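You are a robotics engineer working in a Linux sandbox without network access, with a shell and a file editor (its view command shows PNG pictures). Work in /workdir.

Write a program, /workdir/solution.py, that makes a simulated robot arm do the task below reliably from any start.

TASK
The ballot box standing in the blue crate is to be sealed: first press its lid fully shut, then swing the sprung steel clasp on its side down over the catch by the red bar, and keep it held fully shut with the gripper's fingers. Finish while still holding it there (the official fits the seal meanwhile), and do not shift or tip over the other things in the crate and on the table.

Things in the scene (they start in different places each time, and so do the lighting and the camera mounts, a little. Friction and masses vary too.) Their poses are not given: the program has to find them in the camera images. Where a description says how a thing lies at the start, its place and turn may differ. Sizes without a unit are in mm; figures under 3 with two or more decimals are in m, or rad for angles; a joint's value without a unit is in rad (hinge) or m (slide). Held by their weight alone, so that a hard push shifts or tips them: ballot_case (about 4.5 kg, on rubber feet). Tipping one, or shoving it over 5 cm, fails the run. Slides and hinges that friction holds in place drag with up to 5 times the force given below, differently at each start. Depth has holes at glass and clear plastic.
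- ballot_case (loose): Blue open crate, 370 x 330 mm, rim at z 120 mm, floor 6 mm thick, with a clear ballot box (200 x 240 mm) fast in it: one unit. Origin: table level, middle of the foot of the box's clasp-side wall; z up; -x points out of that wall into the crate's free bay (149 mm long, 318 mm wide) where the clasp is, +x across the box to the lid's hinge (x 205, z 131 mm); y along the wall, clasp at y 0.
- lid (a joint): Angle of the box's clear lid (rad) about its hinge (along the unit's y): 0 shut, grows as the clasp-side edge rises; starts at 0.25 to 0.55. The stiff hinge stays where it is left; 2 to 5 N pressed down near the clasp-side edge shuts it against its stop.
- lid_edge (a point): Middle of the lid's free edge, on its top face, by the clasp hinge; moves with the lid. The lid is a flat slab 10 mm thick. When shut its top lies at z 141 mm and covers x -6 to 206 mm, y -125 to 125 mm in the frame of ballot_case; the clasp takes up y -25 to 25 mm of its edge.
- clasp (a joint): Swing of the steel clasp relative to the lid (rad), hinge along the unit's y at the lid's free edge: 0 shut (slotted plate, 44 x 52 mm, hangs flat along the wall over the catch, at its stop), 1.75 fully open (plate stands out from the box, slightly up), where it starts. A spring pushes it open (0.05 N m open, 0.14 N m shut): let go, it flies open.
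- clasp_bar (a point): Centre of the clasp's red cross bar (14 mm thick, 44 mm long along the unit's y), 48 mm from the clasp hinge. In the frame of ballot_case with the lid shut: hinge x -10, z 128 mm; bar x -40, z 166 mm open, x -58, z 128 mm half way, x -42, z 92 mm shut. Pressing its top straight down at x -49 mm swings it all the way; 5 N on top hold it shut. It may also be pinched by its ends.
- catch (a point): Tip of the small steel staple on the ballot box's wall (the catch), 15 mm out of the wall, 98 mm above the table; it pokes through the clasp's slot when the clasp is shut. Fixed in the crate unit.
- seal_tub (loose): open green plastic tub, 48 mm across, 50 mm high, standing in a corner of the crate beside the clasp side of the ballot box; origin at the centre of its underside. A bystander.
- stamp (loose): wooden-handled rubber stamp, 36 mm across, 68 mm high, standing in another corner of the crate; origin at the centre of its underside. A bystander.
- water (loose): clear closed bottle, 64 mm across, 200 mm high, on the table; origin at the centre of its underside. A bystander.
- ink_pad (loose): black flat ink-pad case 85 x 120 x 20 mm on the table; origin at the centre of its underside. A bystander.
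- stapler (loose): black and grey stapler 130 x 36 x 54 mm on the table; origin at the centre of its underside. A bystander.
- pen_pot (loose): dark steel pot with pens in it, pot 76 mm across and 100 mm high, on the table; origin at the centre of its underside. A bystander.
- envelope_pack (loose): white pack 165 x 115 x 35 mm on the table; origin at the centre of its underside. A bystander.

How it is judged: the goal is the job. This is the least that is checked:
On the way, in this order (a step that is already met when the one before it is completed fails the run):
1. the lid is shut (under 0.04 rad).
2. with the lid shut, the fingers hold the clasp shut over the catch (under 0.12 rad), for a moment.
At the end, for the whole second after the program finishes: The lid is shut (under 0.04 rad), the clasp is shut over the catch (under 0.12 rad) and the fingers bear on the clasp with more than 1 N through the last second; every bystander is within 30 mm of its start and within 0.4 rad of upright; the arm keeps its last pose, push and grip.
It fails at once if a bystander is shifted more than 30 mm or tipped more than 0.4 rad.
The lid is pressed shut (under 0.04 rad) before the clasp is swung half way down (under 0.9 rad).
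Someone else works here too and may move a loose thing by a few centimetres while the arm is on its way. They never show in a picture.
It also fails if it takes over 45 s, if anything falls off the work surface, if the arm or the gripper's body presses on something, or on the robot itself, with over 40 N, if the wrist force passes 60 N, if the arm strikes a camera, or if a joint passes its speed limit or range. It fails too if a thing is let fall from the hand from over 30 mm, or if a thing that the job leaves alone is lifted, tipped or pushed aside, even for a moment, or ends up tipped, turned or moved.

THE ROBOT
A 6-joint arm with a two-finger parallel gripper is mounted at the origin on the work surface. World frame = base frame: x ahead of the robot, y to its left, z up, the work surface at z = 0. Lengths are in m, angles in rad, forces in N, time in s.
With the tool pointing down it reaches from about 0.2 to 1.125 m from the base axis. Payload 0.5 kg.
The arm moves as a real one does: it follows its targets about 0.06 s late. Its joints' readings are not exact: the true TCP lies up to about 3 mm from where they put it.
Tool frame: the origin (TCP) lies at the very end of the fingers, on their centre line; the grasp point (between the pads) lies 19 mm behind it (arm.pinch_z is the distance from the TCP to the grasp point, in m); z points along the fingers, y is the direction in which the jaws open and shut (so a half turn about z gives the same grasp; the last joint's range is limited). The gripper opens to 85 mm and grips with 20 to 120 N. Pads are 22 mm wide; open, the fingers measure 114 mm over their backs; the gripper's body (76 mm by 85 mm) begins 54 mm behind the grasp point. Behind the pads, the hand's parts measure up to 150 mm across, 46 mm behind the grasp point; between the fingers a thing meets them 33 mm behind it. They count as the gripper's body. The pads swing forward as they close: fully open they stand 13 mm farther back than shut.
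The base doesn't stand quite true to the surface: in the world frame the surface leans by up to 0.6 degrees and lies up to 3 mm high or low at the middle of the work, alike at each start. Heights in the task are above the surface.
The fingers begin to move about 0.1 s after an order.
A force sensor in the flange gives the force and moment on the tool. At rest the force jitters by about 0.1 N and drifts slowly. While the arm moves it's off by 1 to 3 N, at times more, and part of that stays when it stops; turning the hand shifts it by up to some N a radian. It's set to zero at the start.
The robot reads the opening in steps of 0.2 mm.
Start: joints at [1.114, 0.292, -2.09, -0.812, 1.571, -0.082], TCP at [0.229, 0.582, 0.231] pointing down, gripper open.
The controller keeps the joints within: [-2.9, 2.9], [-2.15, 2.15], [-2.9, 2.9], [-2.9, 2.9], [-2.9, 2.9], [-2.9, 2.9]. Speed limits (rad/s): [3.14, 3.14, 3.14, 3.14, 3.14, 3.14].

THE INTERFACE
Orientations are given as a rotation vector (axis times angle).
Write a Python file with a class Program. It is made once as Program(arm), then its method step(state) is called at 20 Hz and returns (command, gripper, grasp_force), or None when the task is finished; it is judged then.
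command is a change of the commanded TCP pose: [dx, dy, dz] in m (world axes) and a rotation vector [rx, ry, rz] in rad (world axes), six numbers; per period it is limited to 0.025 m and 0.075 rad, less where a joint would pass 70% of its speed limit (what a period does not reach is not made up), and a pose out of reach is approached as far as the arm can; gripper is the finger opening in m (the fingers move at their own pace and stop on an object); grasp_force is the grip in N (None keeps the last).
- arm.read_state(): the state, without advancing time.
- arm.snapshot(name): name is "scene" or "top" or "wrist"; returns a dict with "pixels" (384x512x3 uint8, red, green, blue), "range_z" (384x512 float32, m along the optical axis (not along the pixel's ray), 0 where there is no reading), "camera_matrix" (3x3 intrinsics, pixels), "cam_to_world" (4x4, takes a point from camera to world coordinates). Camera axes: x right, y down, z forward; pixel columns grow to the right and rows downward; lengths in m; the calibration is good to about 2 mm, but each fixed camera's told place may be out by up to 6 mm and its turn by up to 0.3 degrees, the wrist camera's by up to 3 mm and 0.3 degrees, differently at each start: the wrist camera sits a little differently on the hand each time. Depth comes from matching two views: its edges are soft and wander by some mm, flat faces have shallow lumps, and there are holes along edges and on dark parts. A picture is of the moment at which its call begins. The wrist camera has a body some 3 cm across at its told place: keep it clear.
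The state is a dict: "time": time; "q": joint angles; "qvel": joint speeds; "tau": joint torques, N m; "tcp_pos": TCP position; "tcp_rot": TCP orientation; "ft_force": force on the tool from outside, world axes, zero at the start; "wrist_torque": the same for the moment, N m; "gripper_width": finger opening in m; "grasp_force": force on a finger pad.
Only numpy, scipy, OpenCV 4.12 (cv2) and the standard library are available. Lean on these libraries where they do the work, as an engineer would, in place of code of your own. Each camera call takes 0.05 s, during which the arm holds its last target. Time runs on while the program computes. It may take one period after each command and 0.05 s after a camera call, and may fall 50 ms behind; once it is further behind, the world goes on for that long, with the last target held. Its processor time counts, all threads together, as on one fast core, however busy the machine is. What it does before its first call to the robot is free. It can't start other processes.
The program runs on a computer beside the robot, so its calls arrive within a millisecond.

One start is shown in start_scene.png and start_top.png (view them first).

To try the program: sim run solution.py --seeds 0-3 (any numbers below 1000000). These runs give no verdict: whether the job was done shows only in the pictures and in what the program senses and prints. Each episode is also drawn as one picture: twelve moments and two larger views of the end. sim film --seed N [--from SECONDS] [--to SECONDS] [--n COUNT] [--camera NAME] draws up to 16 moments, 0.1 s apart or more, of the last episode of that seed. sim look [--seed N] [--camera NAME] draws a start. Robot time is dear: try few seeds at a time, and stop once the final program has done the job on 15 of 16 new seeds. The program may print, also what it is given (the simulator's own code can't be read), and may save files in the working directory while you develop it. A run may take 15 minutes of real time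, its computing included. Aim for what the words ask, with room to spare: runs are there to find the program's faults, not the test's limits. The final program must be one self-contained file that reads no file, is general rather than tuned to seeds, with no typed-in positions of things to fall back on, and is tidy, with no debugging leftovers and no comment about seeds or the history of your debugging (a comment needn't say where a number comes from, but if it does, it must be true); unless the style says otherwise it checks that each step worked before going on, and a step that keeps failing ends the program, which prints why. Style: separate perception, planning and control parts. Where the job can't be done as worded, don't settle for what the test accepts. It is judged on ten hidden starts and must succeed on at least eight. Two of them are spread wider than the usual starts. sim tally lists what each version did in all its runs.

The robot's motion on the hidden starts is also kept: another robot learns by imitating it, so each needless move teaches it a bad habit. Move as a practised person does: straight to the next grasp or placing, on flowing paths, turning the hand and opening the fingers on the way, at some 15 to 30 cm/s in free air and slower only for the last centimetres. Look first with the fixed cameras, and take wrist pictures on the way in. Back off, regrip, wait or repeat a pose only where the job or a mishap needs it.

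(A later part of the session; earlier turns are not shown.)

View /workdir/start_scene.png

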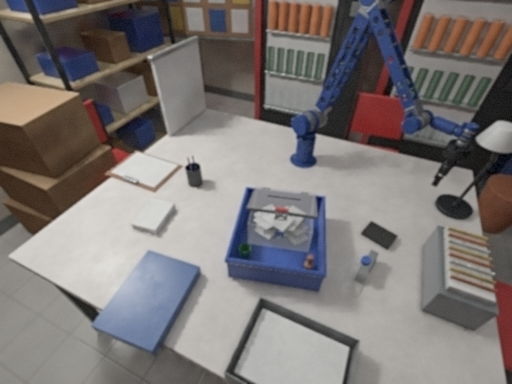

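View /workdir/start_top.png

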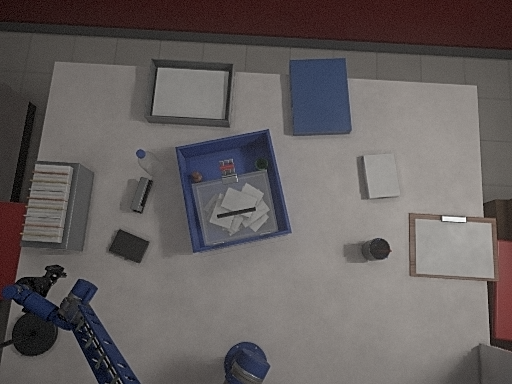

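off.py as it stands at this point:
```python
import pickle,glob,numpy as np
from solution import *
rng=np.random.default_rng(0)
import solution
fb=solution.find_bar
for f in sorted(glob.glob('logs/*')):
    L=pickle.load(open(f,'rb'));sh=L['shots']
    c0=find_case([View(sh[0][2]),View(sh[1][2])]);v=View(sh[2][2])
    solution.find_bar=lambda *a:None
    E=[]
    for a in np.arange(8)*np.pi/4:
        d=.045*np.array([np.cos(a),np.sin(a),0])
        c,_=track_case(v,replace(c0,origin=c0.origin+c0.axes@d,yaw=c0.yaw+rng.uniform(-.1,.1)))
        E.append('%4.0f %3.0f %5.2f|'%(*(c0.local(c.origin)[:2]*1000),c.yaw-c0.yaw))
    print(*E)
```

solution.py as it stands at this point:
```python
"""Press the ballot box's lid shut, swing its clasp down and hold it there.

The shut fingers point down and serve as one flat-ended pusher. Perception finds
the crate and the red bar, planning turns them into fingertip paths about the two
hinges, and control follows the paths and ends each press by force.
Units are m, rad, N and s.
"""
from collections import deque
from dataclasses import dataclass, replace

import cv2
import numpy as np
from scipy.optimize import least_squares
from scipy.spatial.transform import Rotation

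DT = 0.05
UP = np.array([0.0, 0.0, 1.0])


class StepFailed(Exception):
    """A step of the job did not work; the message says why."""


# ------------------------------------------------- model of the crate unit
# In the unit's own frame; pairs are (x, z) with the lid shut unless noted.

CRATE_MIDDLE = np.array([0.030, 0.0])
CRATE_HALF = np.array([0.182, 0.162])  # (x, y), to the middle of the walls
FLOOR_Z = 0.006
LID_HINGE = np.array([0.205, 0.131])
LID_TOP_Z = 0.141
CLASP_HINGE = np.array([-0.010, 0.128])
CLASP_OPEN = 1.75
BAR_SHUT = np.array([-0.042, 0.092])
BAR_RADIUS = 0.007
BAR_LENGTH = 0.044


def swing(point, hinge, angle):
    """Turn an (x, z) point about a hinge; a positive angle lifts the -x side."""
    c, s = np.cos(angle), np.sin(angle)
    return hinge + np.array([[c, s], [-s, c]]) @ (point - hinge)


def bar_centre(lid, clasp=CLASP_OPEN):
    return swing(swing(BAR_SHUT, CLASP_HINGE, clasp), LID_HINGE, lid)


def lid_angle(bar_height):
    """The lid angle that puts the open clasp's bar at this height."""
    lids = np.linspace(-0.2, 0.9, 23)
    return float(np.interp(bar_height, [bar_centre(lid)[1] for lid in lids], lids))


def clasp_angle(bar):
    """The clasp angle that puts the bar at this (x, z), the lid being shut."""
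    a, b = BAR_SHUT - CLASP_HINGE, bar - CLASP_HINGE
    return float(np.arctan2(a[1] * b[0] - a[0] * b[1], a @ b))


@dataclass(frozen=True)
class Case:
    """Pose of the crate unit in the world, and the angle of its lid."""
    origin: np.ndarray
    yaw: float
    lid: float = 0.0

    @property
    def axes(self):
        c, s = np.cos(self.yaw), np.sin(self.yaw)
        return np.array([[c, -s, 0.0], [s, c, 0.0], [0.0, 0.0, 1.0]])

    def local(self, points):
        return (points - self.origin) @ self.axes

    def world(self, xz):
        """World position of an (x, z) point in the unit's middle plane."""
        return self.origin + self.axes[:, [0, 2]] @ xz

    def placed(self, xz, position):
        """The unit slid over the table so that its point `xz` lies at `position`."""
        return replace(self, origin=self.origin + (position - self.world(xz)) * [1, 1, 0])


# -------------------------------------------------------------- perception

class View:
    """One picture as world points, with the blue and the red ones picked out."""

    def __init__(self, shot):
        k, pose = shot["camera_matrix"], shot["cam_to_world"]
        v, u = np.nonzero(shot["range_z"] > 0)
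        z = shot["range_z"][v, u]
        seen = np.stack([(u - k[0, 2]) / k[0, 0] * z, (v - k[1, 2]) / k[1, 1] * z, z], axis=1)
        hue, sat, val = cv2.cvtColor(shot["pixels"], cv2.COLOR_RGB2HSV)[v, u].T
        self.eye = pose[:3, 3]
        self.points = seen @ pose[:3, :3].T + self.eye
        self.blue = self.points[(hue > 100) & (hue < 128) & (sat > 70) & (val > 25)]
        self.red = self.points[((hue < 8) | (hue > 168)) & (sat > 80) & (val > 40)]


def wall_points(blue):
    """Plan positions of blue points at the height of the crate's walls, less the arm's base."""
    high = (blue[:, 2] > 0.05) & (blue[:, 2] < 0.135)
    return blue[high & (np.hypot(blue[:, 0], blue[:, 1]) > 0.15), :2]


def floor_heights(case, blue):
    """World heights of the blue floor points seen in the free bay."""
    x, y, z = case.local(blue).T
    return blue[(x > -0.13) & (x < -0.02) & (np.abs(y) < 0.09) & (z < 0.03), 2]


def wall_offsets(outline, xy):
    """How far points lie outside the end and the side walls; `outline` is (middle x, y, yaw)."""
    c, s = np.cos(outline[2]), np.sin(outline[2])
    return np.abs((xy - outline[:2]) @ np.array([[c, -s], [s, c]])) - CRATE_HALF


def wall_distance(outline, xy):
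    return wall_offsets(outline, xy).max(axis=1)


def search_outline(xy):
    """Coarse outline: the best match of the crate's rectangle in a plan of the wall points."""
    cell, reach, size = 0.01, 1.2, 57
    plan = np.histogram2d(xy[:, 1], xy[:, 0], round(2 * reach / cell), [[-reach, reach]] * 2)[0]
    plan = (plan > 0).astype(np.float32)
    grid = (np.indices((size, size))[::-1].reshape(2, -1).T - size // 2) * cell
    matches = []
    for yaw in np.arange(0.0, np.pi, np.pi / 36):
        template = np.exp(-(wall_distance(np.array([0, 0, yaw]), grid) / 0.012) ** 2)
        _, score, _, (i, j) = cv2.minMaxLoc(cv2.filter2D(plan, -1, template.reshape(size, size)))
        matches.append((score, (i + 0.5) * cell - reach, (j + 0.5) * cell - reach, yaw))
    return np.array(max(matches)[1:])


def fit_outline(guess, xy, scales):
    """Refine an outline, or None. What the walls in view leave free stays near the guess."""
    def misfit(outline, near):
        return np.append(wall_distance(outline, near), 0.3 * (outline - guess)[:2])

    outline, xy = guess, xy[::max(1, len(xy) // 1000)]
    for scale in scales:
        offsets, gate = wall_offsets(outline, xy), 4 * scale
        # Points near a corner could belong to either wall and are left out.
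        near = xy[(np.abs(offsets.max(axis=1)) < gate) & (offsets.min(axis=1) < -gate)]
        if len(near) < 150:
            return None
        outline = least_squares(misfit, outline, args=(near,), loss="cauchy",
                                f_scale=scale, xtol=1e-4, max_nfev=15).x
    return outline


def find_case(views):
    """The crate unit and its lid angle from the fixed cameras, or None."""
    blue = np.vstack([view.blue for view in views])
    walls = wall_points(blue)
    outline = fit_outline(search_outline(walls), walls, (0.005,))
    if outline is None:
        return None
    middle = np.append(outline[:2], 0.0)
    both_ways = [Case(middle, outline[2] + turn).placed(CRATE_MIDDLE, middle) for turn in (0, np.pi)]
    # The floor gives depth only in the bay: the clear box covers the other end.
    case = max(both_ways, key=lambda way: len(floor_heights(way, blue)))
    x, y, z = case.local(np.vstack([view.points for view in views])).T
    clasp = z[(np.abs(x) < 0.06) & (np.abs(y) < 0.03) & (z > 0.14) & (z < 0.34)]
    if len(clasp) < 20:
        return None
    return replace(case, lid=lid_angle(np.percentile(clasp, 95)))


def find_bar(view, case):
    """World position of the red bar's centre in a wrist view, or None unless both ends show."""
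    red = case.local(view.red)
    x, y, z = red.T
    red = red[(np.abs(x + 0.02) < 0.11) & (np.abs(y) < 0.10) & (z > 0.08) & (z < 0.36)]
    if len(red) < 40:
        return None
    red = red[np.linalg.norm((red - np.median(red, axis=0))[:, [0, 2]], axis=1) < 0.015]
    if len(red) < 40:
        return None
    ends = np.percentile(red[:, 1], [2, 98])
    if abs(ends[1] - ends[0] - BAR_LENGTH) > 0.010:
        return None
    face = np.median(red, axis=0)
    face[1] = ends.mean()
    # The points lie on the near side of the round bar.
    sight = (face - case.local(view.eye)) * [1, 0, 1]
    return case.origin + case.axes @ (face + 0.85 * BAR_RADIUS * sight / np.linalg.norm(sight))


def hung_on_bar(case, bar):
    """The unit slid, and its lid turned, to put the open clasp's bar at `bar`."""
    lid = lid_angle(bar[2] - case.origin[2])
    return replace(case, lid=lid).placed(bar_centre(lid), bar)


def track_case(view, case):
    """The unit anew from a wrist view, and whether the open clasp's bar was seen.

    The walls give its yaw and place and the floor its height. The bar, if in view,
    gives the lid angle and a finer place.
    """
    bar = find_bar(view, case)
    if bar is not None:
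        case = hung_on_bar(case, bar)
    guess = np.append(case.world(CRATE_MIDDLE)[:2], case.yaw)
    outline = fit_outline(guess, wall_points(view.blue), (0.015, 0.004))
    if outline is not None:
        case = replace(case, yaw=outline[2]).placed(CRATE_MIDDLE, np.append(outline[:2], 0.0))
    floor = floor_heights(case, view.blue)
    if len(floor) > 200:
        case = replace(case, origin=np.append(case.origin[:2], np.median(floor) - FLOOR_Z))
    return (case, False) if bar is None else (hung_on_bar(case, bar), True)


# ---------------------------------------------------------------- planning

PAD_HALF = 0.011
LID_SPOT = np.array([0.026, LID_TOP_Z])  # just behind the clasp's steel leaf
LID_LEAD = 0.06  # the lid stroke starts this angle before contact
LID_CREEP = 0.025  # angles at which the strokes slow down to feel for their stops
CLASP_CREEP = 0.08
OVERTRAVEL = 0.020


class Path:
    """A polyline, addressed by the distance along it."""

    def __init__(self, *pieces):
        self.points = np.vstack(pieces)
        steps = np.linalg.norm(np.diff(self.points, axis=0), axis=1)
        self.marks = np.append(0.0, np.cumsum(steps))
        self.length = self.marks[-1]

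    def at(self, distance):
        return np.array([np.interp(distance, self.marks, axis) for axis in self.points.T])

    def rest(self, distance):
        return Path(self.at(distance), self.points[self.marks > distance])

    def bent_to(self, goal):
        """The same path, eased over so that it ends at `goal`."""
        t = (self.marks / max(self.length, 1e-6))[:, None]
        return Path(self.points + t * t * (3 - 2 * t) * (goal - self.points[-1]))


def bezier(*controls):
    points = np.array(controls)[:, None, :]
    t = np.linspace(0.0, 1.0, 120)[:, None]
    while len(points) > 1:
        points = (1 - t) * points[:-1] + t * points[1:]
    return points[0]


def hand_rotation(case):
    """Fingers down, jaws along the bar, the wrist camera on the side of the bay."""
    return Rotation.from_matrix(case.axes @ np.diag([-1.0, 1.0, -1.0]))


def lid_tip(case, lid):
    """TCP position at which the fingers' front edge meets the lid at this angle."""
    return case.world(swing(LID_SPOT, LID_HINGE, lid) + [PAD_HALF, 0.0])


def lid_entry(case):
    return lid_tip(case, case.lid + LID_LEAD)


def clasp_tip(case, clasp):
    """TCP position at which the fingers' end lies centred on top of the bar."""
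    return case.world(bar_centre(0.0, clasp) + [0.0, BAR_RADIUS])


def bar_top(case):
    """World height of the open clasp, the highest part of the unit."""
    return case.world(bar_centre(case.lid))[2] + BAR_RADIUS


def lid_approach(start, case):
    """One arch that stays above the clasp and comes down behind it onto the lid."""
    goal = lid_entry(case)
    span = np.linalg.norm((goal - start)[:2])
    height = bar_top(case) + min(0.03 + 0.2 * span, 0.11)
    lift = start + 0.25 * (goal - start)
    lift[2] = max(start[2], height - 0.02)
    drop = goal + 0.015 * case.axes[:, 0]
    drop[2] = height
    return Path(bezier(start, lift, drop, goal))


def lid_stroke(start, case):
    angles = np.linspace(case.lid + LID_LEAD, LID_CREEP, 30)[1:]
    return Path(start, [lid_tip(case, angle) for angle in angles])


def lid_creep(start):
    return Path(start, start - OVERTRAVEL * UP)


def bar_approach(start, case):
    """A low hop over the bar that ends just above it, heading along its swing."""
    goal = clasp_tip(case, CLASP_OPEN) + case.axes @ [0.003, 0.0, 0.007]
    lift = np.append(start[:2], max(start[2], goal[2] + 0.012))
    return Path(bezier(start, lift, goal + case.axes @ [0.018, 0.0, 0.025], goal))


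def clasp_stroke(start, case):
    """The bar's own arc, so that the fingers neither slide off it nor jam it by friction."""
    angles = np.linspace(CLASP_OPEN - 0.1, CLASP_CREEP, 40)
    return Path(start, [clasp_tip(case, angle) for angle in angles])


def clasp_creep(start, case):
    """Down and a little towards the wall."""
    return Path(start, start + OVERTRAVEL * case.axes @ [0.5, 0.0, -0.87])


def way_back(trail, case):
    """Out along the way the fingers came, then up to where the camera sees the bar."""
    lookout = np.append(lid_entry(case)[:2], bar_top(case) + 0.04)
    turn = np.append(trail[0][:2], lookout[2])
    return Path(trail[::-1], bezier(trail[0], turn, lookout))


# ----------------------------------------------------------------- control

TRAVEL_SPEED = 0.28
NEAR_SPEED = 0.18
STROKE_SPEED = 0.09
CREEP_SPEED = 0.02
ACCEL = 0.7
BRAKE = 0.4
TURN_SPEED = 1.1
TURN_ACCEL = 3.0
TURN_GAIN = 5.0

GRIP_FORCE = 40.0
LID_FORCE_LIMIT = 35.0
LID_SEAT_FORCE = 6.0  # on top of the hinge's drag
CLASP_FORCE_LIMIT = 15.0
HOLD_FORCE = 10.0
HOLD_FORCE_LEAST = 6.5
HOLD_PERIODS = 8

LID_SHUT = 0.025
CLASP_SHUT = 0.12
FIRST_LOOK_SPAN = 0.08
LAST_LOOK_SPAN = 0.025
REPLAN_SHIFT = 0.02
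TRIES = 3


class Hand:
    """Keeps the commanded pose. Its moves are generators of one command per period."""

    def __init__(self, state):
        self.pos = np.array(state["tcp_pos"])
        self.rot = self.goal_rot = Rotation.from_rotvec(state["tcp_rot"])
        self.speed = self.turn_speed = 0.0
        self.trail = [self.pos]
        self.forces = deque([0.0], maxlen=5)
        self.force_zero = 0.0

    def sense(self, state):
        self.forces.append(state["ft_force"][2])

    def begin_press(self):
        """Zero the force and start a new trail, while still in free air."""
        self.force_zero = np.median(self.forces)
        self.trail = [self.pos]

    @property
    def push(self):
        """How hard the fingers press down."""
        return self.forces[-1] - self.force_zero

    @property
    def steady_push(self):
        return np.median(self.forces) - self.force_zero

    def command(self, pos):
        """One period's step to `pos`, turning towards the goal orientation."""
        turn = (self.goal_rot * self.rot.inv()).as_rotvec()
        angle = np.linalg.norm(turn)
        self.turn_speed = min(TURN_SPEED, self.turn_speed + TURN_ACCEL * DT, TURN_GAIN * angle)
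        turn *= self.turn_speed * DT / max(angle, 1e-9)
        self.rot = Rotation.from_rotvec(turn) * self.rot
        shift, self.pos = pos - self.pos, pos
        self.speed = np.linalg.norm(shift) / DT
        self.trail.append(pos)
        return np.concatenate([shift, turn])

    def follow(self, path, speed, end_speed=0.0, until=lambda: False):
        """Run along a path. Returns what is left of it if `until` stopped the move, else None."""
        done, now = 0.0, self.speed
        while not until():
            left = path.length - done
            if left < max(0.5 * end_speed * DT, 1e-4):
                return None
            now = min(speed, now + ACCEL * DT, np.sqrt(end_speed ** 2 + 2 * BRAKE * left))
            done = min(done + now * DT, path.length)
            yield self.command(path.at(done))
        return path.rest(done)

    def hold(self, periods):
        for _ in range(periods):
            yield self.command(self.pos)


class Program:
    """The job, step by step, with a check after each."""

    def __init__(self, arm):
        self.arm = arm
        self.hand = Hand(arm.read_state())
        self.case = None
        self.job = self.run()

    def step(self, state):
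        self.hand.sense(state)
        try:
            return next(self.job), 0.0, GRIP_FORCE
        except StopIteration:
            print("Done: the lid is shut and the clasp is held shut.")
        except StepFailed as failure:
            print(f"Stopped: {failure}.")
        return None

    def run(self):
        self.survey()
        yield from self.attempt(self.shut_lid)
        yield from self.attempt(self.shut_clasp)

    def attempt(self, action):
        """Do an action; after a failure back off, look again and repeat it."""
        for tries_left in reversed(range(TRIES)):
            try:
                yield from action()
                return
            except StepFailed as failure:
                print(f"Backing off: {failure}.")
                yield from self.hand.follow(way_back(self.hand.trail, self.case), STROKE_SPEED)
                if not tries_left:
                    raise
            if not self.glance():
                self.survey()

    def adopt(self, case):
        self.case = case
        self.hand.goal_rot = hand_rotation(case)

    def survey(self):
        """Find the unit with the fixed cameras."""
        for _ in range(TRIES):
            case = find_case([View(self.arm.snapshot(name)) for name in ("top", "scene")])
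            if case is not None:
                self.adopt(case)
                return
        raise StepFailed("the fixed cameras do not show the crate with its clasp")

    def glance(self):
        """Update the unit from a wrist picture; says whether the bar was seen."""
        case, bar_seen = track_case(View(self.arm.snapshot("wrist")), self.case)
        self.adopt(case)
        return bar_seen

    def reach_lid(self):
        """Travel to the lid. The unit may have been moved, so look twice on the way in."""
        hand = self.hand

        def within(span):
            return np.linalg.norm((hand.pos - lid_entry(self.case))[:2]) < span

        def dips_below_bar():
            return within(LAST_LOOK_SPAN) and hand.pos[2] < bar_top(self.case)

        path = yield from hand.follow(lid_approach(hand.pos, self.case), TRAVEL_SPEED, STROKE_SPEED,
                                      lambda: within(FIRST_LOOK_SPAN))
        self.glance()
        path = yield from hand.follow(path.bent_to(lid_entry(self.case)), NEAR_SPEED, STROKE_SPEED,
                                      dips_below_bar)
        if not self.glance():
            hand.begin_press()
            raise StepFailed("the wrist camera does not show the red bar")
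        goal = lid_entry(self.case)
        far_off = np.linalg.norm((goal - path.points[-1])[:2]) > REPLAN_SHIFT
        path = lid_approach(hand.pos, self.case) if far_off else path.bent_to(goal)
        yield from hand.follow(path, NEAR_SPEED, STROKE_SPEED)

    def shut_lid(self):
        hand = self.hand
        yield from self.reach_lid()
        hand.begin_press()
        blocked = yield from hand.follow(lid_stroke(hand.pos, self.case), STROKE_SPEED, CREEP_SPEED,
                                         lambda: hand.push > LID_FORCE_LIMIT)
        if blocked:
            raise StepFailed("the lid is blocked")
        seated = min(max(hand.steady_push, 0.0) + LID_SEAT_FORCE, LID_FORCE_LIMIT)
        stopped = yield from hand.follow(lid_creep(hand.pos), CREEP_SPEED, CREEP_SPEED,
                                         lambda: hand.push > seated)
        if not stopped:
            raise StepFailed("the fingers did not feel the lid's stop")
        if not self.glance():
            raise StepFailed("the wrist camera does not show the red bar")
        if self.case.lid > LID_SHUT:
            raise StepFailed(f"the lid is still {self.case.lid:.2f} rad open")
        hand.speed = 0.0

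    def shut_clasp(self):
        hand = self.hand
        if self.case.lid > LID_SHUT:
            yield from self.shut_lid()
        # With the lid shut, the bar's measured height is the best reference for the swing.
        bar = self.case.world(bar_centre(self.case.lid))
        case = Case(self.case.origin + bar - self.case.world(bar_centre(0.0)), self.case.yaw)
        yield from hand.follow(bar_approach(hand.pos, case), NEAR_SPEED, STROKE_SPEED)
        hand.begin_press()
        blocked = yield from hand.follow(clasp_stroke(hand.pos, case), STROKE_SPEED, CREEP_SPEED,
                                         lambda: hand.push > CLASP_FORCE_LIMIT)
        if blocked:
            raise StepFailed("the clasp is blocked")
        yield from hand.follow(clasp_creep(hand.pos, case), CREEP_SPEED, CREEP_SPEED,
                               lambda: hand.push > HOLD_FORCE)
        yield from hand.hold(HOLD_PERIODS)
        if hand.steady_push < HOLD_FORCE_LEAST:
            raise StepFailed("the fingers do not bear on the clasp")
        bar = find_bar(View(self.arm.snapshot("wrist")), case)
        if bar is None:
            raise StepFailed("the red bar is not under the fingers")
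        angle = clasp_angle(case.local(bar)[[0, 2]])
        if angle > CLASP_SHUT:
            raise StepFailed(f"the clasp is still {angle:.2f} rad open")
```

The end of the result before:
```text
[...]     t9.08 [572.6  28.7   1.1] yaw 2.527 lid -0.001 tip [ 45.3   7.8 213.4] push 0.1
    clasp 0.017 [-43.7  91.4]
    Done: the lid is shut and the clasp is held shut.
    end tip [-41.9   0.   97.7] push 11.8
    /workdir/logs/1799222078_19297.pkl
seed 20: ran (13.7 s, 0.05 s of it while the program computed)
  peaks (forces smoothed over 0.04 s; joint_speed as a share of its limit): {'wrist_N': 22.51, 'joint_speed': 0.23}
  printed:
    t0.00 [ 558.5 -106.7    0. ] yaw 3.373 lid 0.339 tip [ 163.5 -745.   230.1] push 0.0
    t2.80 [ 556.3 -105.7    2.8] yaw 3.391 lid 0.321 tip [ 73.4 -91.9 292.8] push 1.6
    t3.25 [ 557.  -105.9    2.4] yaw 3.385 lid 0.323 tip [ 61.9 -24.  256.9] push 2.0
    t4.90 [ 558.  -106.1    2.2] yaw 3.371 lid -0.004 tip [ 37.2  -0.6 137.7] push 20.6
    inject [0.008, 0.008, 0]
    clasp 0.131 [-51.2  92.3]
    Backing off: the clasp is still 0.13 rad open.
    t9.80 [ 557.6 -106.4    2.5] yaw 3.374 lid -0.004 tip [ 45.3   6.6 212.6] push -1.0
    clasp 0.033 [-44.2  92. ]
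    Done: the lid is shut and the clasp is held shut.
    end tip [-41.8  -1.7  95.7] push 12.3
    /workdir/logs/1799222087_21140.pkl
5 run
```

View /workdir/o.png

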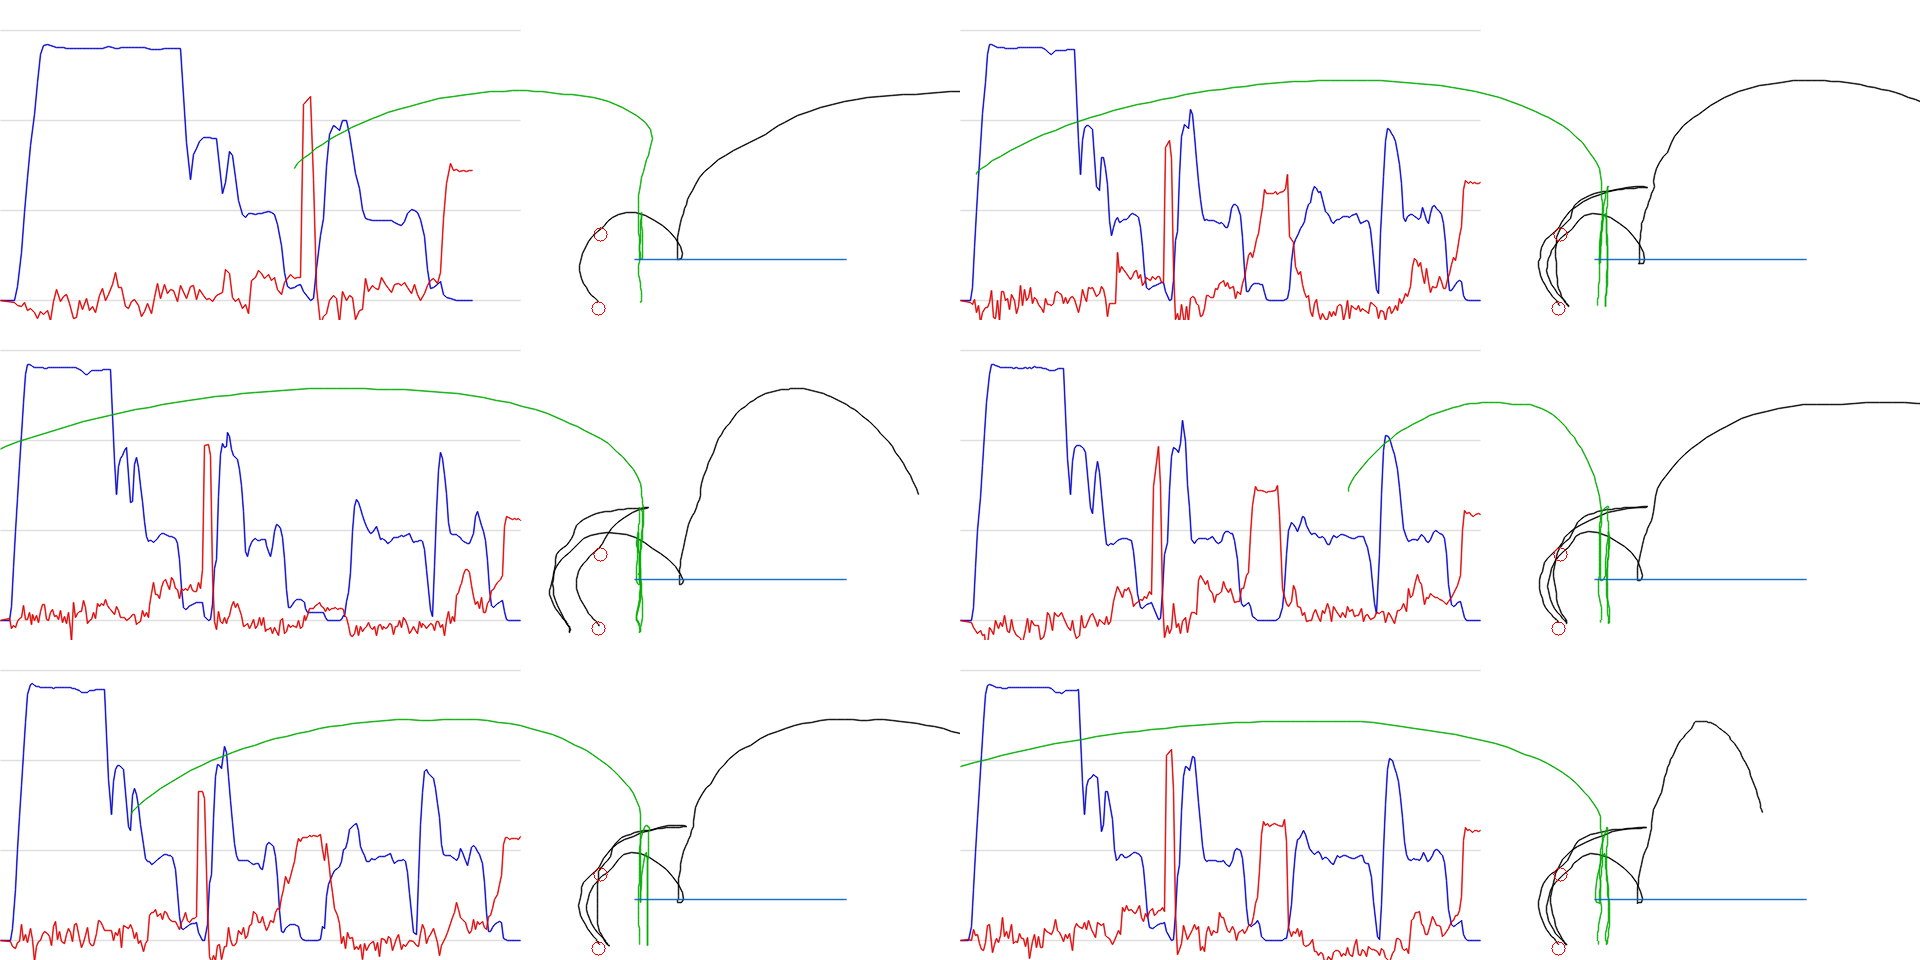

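```bash
cd /workdir; cat > o2.py <<'E'
import pickle,glob,numpy as np
from solution import *
ims=[]
for f in sorted(glob.glob('old/*'))+sorted(glob.glob('logs/*'))[:4]:
    L=pickle.load(open(f,'rb'));sh=L['shots']
    c0=find_case([View(sh[0][2]),View(sh[1][2])]);v=View(sh[2][2])
    im=np.zeros((400,450,3),np.uint8)
    P=c0.local(v.blue);P=P[(P[:,2]>.05)&(P[:,2]<.135)&(abs(P[:,0]-.03)<.22)&(abs(P[:,1])<.2)]
    im[(P[:,1]*1000+200).astype(int),(P[:,0]*1000+195).astype(int)]=np.where(P[:,2:]>.1,[0,255,0],[0,0,255]);ims.append(im)
cv2.imwrite('o.png',np.vstack([np.hstack(ims[i:i+4]) for i in (0,4,8)]))
E
python3 o2.py
```

View /workdir/o.png

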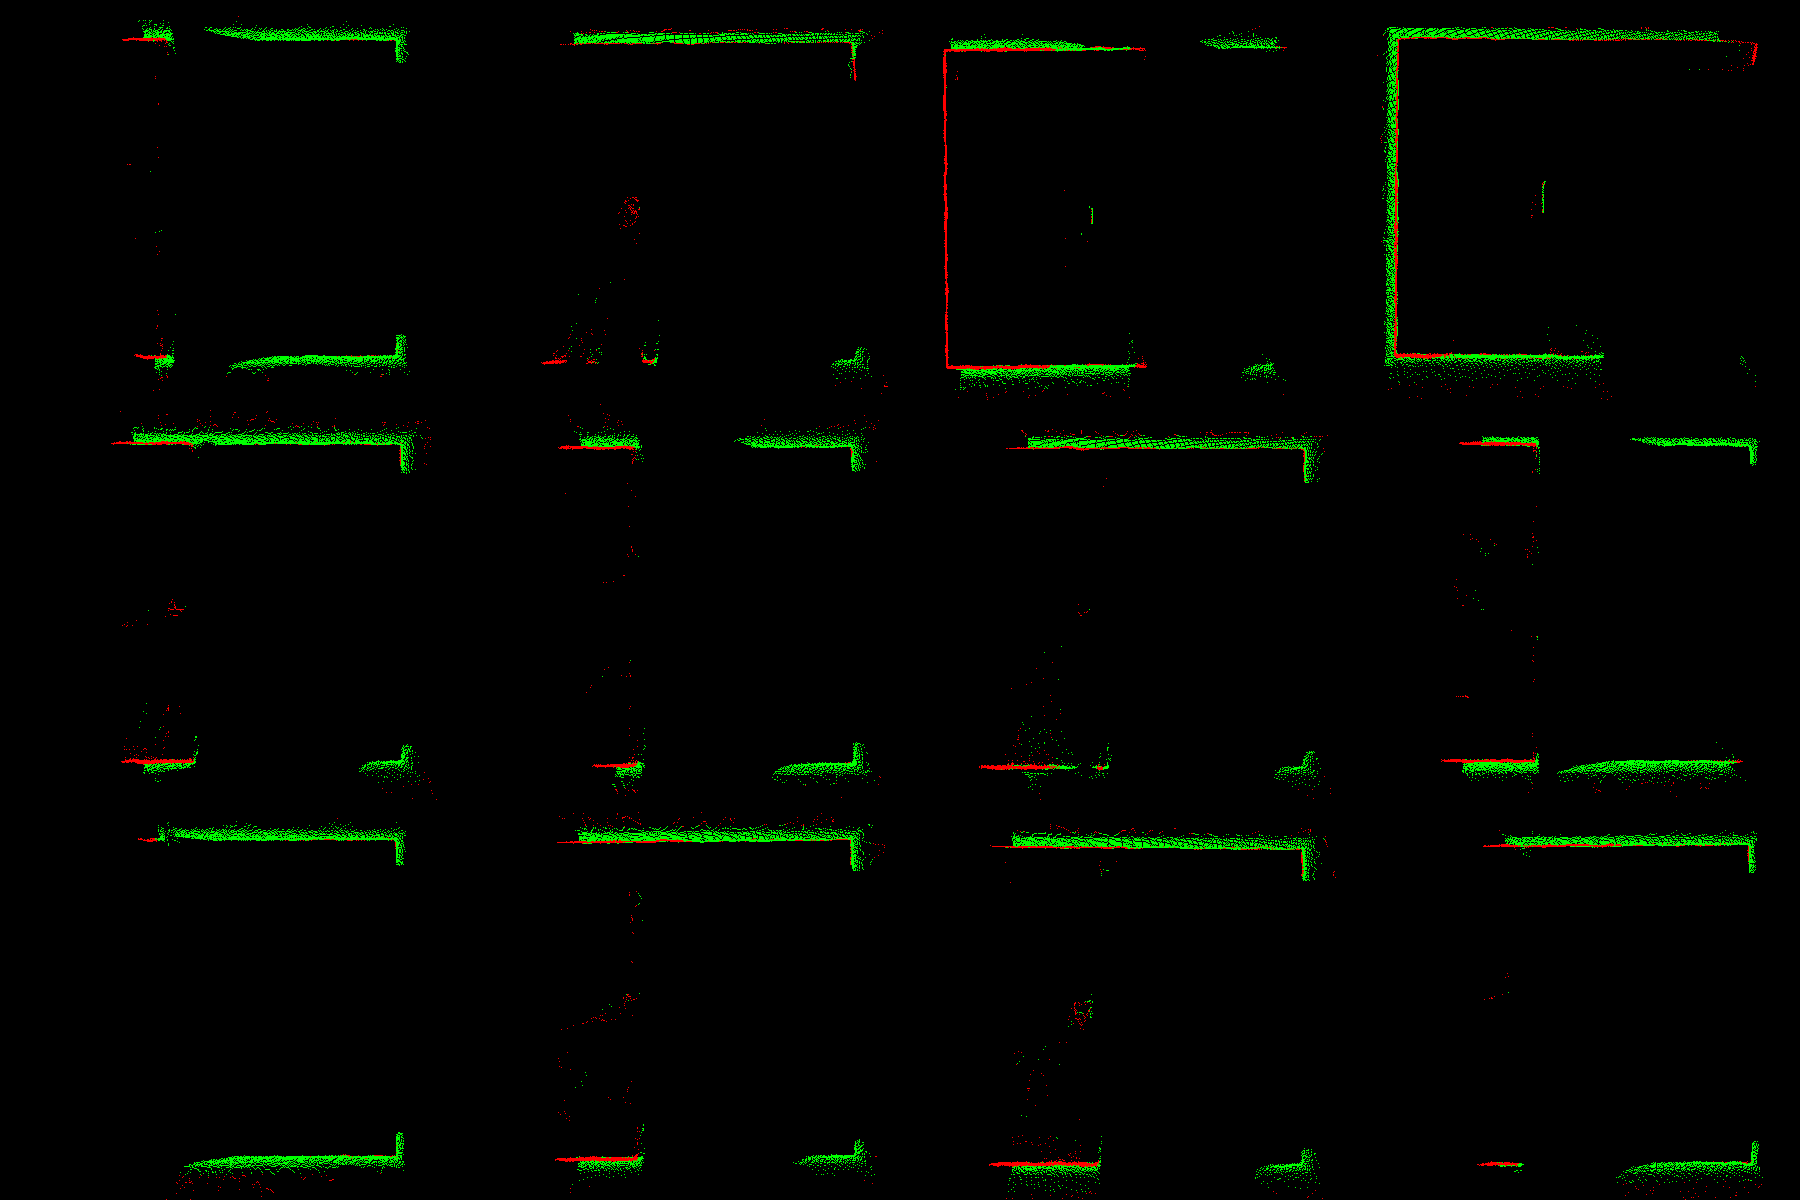

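```bash
cd /workdir; python3 - <<'E'
s=open('solution.py').read()
s=s.replace('''    The walls give its yaw and place and the floor its height. The bar, if in view,
    gives the lid angle and a finer place.
''','''    The side walls give its yaw and sideways place (the end walls are mostly hidden)
    and the floor its height. The bar, if in view, gives the lid angle and the full place.
''')
s=s.replace('''    guess = np.append(case.world(CRATE_MIDDLE)[:2], case.yaw)
    outline = fit_outline(guess, wall_points(view.blue), (0.015, 0.004))
    if outline is not None:
        case = replace(case, yaw=outline[2]).placed(CRATE_MIDDLE, np.append(outline[:2], 0.0))
''','''    middle = case.world(CRATE_MIDDLE)
    outline = fit_outline(np.append(middle[:2], case.yaw), wall_points(view.blue), (0.015, 0.004))
    if outline is not None:
        case = replace(case, yaw=outline[2])
        across = case.axes[:, 1]
        case = case.placed(CRATE_MIDDLE, middle + across * (across[:2] @ (outline[:2] - middle[:2])))
''')
s=s.replace('''            raise StepFailed(f"the lid is still {self.case.lid:.2f} rad open")
        hand.speed = 0.0
''','''            raise StepFailed(f"the lid is still {self.case.lid:.2f} rad open")
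''')
s=s.replace('''        # With the lid shut, the bar's measured height is the best reference for the swing.
        bar = self.case.world(bar_centre(self.case.lid))
        case = Case(self.case.origin + bar - self.case.world(bar_centre(0.0)), self.case.yaw)
''','''        case = self.case.shut()
''')
s=s.replace('''(position - self.world(xz)) * [1, 1, 0])
''','''(position - self.world(xz)) * [1, 1, 0])

    def shut(self):
        """The unit with its lid taken as exactly shut, the bar staying where it was seen."""
        shift = self.world(bar_centre(self.lid)) - self.world(bar_centre(0.0))
        return Case(self.origin + shift, self.yaw)
''')
s=s.replace('''                print(f"Backing off: {failure}.")
''','''                print(f"Backing off: {failure}.")
''')
open('solution.py','w').write(s)
E
mv logs/* old/; sed -i 's#logs/\*#old/*#' off.py; python3 off.py | head -8; sim run solution.py --seeds 100-107 | grep -v drawn
```

```text
  45  -2  0.01|   32  -2 -0.00|   -0  -1 -0.01|  -32  -1 -0.01|  -45  -1 -0.01|  -32  -1 -0.01|    0  -1 -0.01|   32  -2 -0.00|
  45   0  0.01|   32   0  0.00|   -0   0  0.00|  -32   0  0.00|  -45   0  0.00|  -32   0  0.00|   -0   0  0.00|   32   0  0.00|
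  45   7 -0.01|   32   7 -0.01|   -0   7 -0.01|  -32   7 -0.01|  -45   7 -0.01|  -32   7 -0.01|    0   7 -0.01|   32   7 -0.01|
  45  -4  0.01|   32  -4  0.01|    0  -4  0.01|  -32  -5  0.01|  -45  -5  0.01|  -32  -5  0.01|   -0  -4  0.01|   32  -4  0.01|
  45   3  0.02|   32   2  0.02|    1   2  0.02|  -31   1  0.02|  -45   1  0.02|  -33   1  0.02|   -1   2  0.02|   31   2  0.02|
  45   6  0.01|   32   7 -0.01|   -0   7 -0.01|  -32   8 -0.01|  -45   8 -0.01|  -32   7 -0.01|    0   7 -0.01|   32   6  0.00|
  45   7  0.01|   32   7  0.01|    0   6  0.01|  -32   6  0.01|  -45   6  0.01|  -32   6  0.01|   -1   6  0.01|   31   7  0.01|
  45   4 -0.00|   32   4  0.00|   -0   4 -0.00|  -32   3  0.00|  -45   3  0.00|  -32   3  0.00|   -0   3  0.00|   32   4 -0.00|
seed 100: ran (8.54 s, 0.09 s of it while the program computed)
  peaks (forces smoothed over 0.04 s; joint_speed as a share of its limit): {'wrist_N': 17.22, 'joint_speed': 0.22}
  printed:
    Done: the lid is shut and the clasp is held shut.
seed 101: ran (9.53 s, 0.08 s of it while the program computed)
  peaks (forces smoothed over 0.04 s; joint_speed as a share of its limit): {'wrist_N': 18.79, 'joint_speed': 0.24}
  printed:
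    Done: the lid is shut and the clasp is held shut.
seed 102: ran (8.98 s, 0.08 s of it while the program computed)
  peaks (forces smoothed over 0.04 s; joint_speed as a share of its limit): {'wrist_N': 20.83, 'joint_speed': 0.24}
  printed:
    Done: the lid is shut and the clasp is held shut.
seed 103: ran (8.68 s, 0.08 s of it while the program computed)
  peaks (forces smoothed over 0.04 s; joint_speed as a share of its limit): {'wrist_N': 21.4, 'joint_speed': 0.22}
  printed:
    Done: the lid is shut and the clasp is held shut.
seed 104: ran (8.67 s, 0.07 s of it while the program computed)
  peaks (forces smoothed over 0.04 s; joint_speed as a share of its limit): {'wrist_N': 19.05, 'joint_speed': 0.22}
  printed:
    Done: the lid is shut and the clasp is held shut.
seed 105: ran (8.92 s, 0.07 s of it while the program computed)
  peaks (forces smoothed over 0.04 s; joint_speed as a share of its limit): {'wrist_N': 21.18, 'joint_speed': 0.23}
  printed:
    Done: the lid is shut and the clasp is held shut.
seed 106: ran (9.41 s, 0.06 s of it while the program computed)
  peaks (forces smoothed over 0.04 s; joint_speed as a share of its limit): {'wrist_N': 18.64, 'joint_speed': 0.23}
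  printed:
    Done: the lid is shut and the clasp is held shut.
seed 107: ran (8.86 s, 0.06 s of it while the program computed)
  peaks (forces smoothed over 0.04 s; joint_speed as a share of its limit): {'wrist_N': 18.21, 'joint_speed': 0.22}
  printed:
    Done: the lid is shut and the clasp is held shut.
8 run
```

```bash
cd /workdir; sim run solution.py --seeds 108-115 | grep -v drawn; python3 - <<'E'
import cv2,glob,numpy as np,os
ims=[]
for s in range(100,116):
    f=max(glob.glob(f'pics/film_*_{s}.png'),key=os.path.getmtime);im=cv2.imread(f);ims.append(cv2.resize(im[675:],None,fx=.5,fy=.5,interpolation=cv2.INTER_AREA))
ims+= [ims[0]*0]*2
cv2.imwrite('o.png',np.vstack([np.hstack(ims[i:i+3]) for i in range(0,18,3)]))
E
sim film --seed 101 --from 2.5 --to 9.5 --n 16 --camera wrist; sim tally
```

View /workdir/o.png

```text
seed 108: ran (8.54 s, 0.09 s of it while the program computed)
  peaks (forces smoothed over 0.04 s; joint_speed as a share of its limit): {'wrist_N': 20.5, 'joint_speed': 0.23}
  printed:
    Done: the lid is shut and the clasp is held shut.
seed 109: ran (8.27 s, 0.07 s of it while the program computed)
  peaks (forces smoothed over 0.04 s; joint_speed as a share of its limit): {'wrist_N': 19.04, 'joint_speed': 0.23}
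  printed:
    Done: the lid is shut and the clasp is held shut.
seed 110: ran (8.97 s, 0.07 s of it while the program computed)
  peaks (forces smoothed over 0.04 s; joint_speed as a share of its limit): {'wrist_N': 19.97, 'joint_speed': 0.22}
  printed:
    Done: the lid is shut and the clasp is held shut.
seed 111: ran (8.68 s, 0.08 s of it while the program computed)
  peaks (forces smoothed over 0.04 s; joint_speed as a share of its limit): {'wrist_N': 22.42, 'joint_speed': 0.23}
  printed:
    Done: the lid is shut and the clasp is held shut.
seed 112: ran (8.48 s, 0.08 s of it while the program computed)
  peaks (forces smoothed over 0.04 s; joint_speed as a share of its limit): {'wrist_N': 19.42, 'joint_speed': 0.23}
  printed:
    Done: the lid is shut and the clasp is held shut.
seed 113: ran (9.52 s, 0.07 s of it while the program computed)
  peaks (forces smoothed over 0.04 s; joint_speed as a share of its limit): {'wrist_N': 20.0, 'joint_speed': 0.23}
  printed:
    Done: the lid is shut and the clasp is held shut.
seed 114: ran (9.43 s, 0.08 s of it while the program computed)
  peaks (forces smoothed over 0.04 s; joint_speed as a share of its limit): {'wrist_N': 18.27, 'joint_speed': 0.23}
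  printed:
    Done: the lid is shut and the clasp is held shut.
seed 115: ran (8.26 s, 0.06 s of it while the program computed)
  peaks (forces smoothed over 0.04 s; joint_speed as a share of its limit): {'wrist_N': 16.87, 'joint_speed': 0.22}
  printed:
    Done: the lid is shut and the clasp is held shut.
8 run
picture: /workdir/pics/part_0_101.png
version 1, grab.py: 12 runs, on seeds 0-11; peak wrist force 0 N, highest fall 0 mm, largest shift of a thing to be left alone 0 mm
version 2, dev.py: 2 runs, on seeds 0-1; peak wrist force 3 N, highest fall 0 mm, largest shift of a thing to be left alone 0 mm
version 3, dev.py: 2 runs, on seeds 0-1; peak wrist force 15 N, highest fall 0 mm, largest shift of a thing to be left alone 0 mm
version 4, dev.py: 6 runs, on seeds 2-7; peak wrist force 22 N, highest fall 0 mm, largest shift of a thing to be left alone 0 mm
version 5, dev.py: 8 runs, on seeds 8-15; peak wrist force 22 N, highest fall 0 mm, largest shift of a thing to be left alone 0 mm
version 6, dev.py: 1 runs, on seeds 11; peak wrist force 25 N, highest fall 0 mm, largest shift of a thing to be left alone 0 mm
version 7, dev.py: 5 runs, on seeds 16-20; peak wrist force 22 N, highest fall 0 mm, largest shift of a thing to be left alone 0 mm
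version 8, solution.py as it stands: 16 runs, on seeds 100-115; peak wrist force 22 N, highest fall 0 mm, largest shift of a thing to be left alone 0 mm
```

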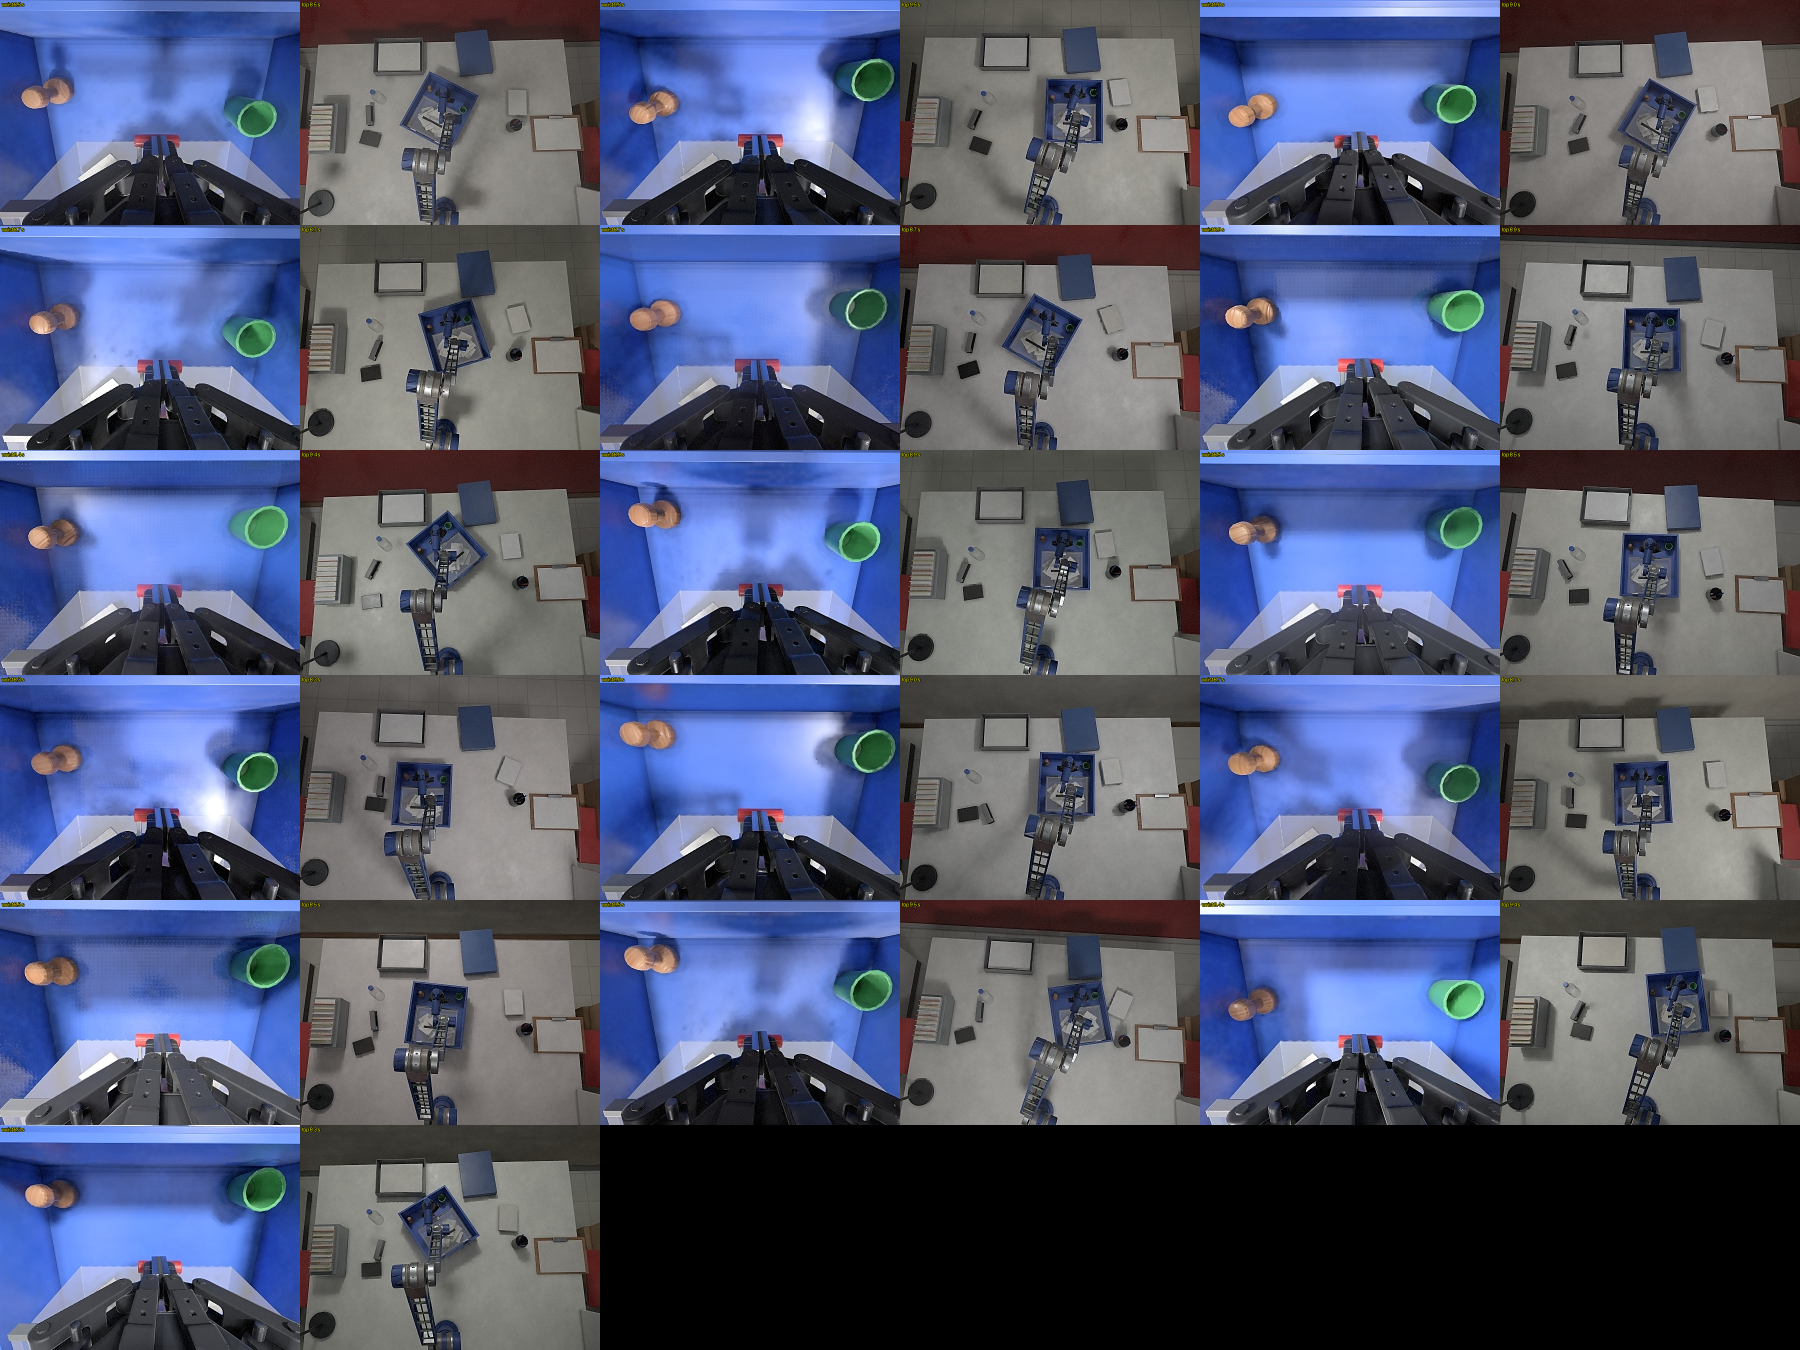

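View /workdir/pics/part_0_101.png

```bash
cd /workdir; sed -n '/^class Program/,$p' solution.py; grep -n "dbg\|seed\|open(" solution.py; rm -rf dev.py grab.py inj*.txt wrap.txt o2.py off.py p1.py p2.py pl.py tr.py v.py v2.py vs.py data logs old o.png top.png scene.png wr.png __pycache__; ls
```

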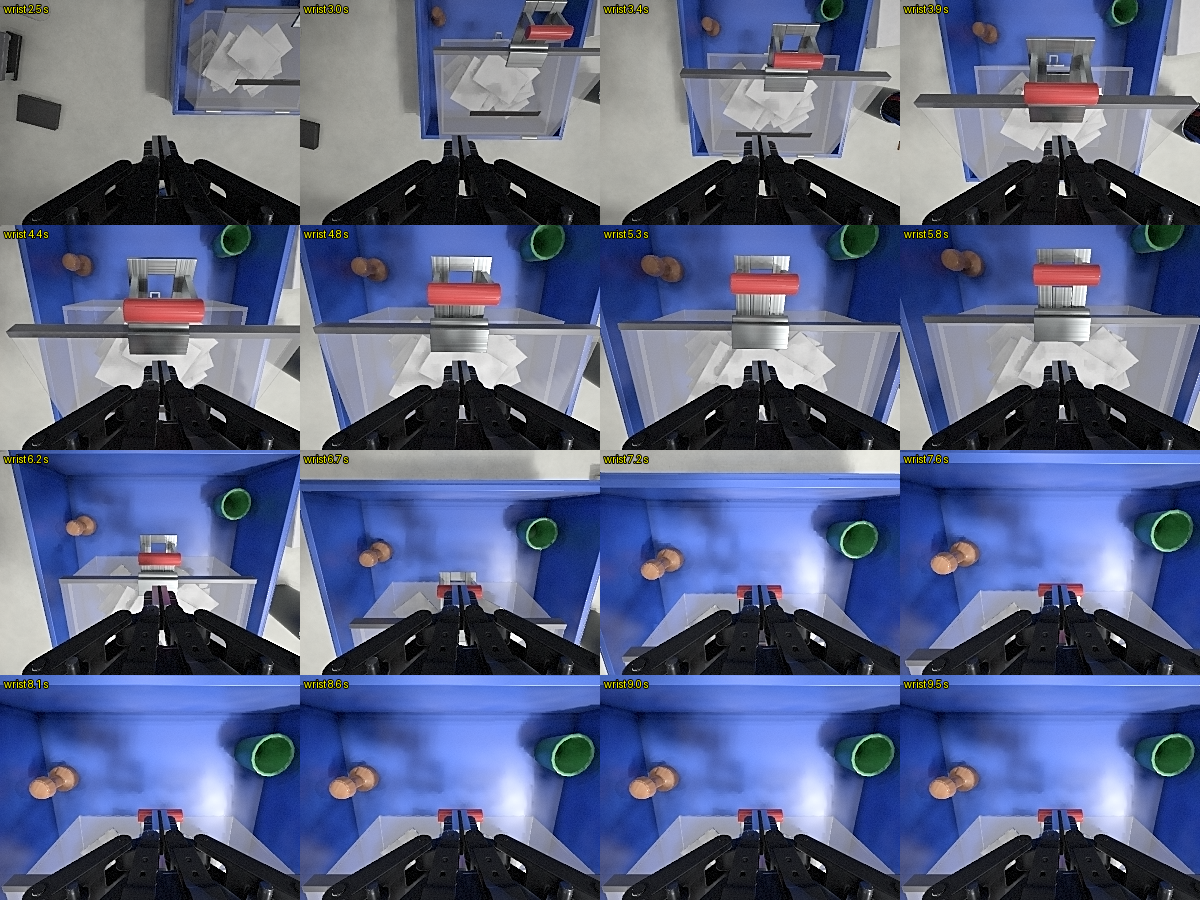

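```text
class Program:
    """The job, step by step, with a check after each."""

    def __init__(self, arm):
        self.arm = arm
        self.hand = Hand(arm.read_state())
        self.case = None
        self.job = self.run()

    def step(self, state):
        self.hand.sense(state)
        try:
            return next(self.job), 0.0, GRIP_FORCE
        except StopIteration:
            print("Done: the lid is shut and the clasp is held shut.")
        except StepFailed as failure:
            print(f"Stopped: {failure}.")
        return None

    def run(self):
        self.survey()
        yield from self.attempt(self.shut_lid)
        yield from self.attempt(self.shut_clasp)

    def attempt(self, action):
        """Do an action; after a failure back off, look again and repeat it."""
        for tries_left in reversed(range(TRIES)):
            try:
                yield from action()
                return
            except StepFailed as failure:
                print(f"Backing off: {failure}.")
                yield from self.hand.follow(way_back(self.hand.trail, self.case), STROKE_SPEED)
                if not tries_left:
                    raise
            if not self.glance():
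                self.survey()

    def adopt(self, case):
        self.case = case
        self.hand.goal_rot = hand_rotation(case)

    def survey(self):
        """Find the unit with the fixed cameras."""
        for _ in range(TRIES):
            case = find_case([View(self.arm.snapshot(name)) for name in ("top", "scene")])
            if case is not None:
                self.adopt(case)
                return
        raise StepFailed("the fixed cameras do not show the crate with its clasp")

    def glance(self):
        """Update the unit from a wrist picture; says whether the bar was seen."""
        case, bar_seen = track_case(View(self.arm.snapshot("wrist")), self.case)
        self.adopt(case)
        return bar_seen

    def reach_lid(self):
        """Travel to the lid. The unit may have been moved, so look twice on the way in."""
        hand = self.hand

        def within(span):
            return np.linalg.norm((hand.pos - lid_entry(self.case))[:2]) < span

        def dips_below_bar():
            return within(LAST_LOOK_SPAN) and hand.pos[2] < bar_top(self.case)

        path = yield from hand.follow(lid_approach(hand.pos, self.case), TRAVEL_SPEED, STROKE_SPEED,
                                      lambda: within(FIRST_LOOK_SPAN))
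        self.glance()
        path = yield from hand.follow(path.bent_to(lid_entry(self.case)), NEAR_SPEED, STROKE_SPEED,
                                      dips_below_bar)
        if not self.glance():
            hand.begin_press()
            raise StepFailed("the wrist camera does not show the red bar")
        goal = lid_entry(self.case)
        far_off = np.linalg.norm((goal - path.points[-1])[:2]) > REPLAN_SHIFT
        path = lid_approach(hand.pos, self.case) if far_off else path.bent_to(goal)
        yield from hand.follow(path, NEAR_SPEED, STROKE_SPEED)

    def shut_lid(self):
        hand = self.hand
        yield from self.reach_lid()
        hand.begin_press()
        blocked = yield from hand.follow(lid_stroke(hand.pos, self.case), STROKE_SPEED, CREEP_SPEED,
                                         lambda: hand.push > LID_FORCE_LIMIT)
        if blocked:
            raise StepFailed("the lid is blocked")
        seated = min(max(hand.steady_push, 0.0) + LID_SEAT_FORCE, LID_FORCE_LIMIT)
        stopped = yield from hand.follow(lid_creep(hand.pos), CREEP_SPEED, CREEP_SPEED,
                                         lambda: hand.push > seated)
        if not stopped:
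            raise StepFailed("the fingers did not feel the lid's stop")
        if not self.glance():
            raise StepFailed("the wrist camera does not show the red bar")
        if self.case.lid > LID_SHUT:
            raise StepFailed(f"the lid is still {self.case.lid:.2f} rad open")

    def shut_clasp(self):
        hand = self.hand
        if self.case.lid > LID_SHUT:
            yield from self.shut_lid()
        case = self.case.shut()
        yield from hand.follow(bar_approach(hand.pos, case), NEAR_SPEED, STROKE_SPEED)
        hand.begin_press()
        blocked = yield from hand.follow(clasp_stroke(hand.pos, case), STROKE_SPEED, CREEP_SPEED,
                                         lambda: hand.push > CLASP_FORCE_LIMIT)
        if blocked:
            raise StepFailed("the clasp is blocked")
        yield from hand.follow(clasp_creep(hand.pos, case), CREEP_SPEED, CREEP_SPEED,
                               lambda: hand.push > HOLD_FORCE)
        yield from hand.hold(HOLD_PERIODS)
        if hand.steady_push < HOLD_FORCE_LEAST:
            raise StepFailed("the fingers do not bear on the clasp")
        bar = find_bar(View(self.arm.snapshot("wrist")), case)
        if bar is None:
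            raise StepFailed("the red bar is not under the fingers")
        angle = clasp_angle(case.local(bar)[[0, 2]])
        if angle > CLASP_SHUT:
            raise StepFailed(f"the clasp is still {angle:.2f} rad open")
pics
solution.py
start_scene.png
start_top.png
```

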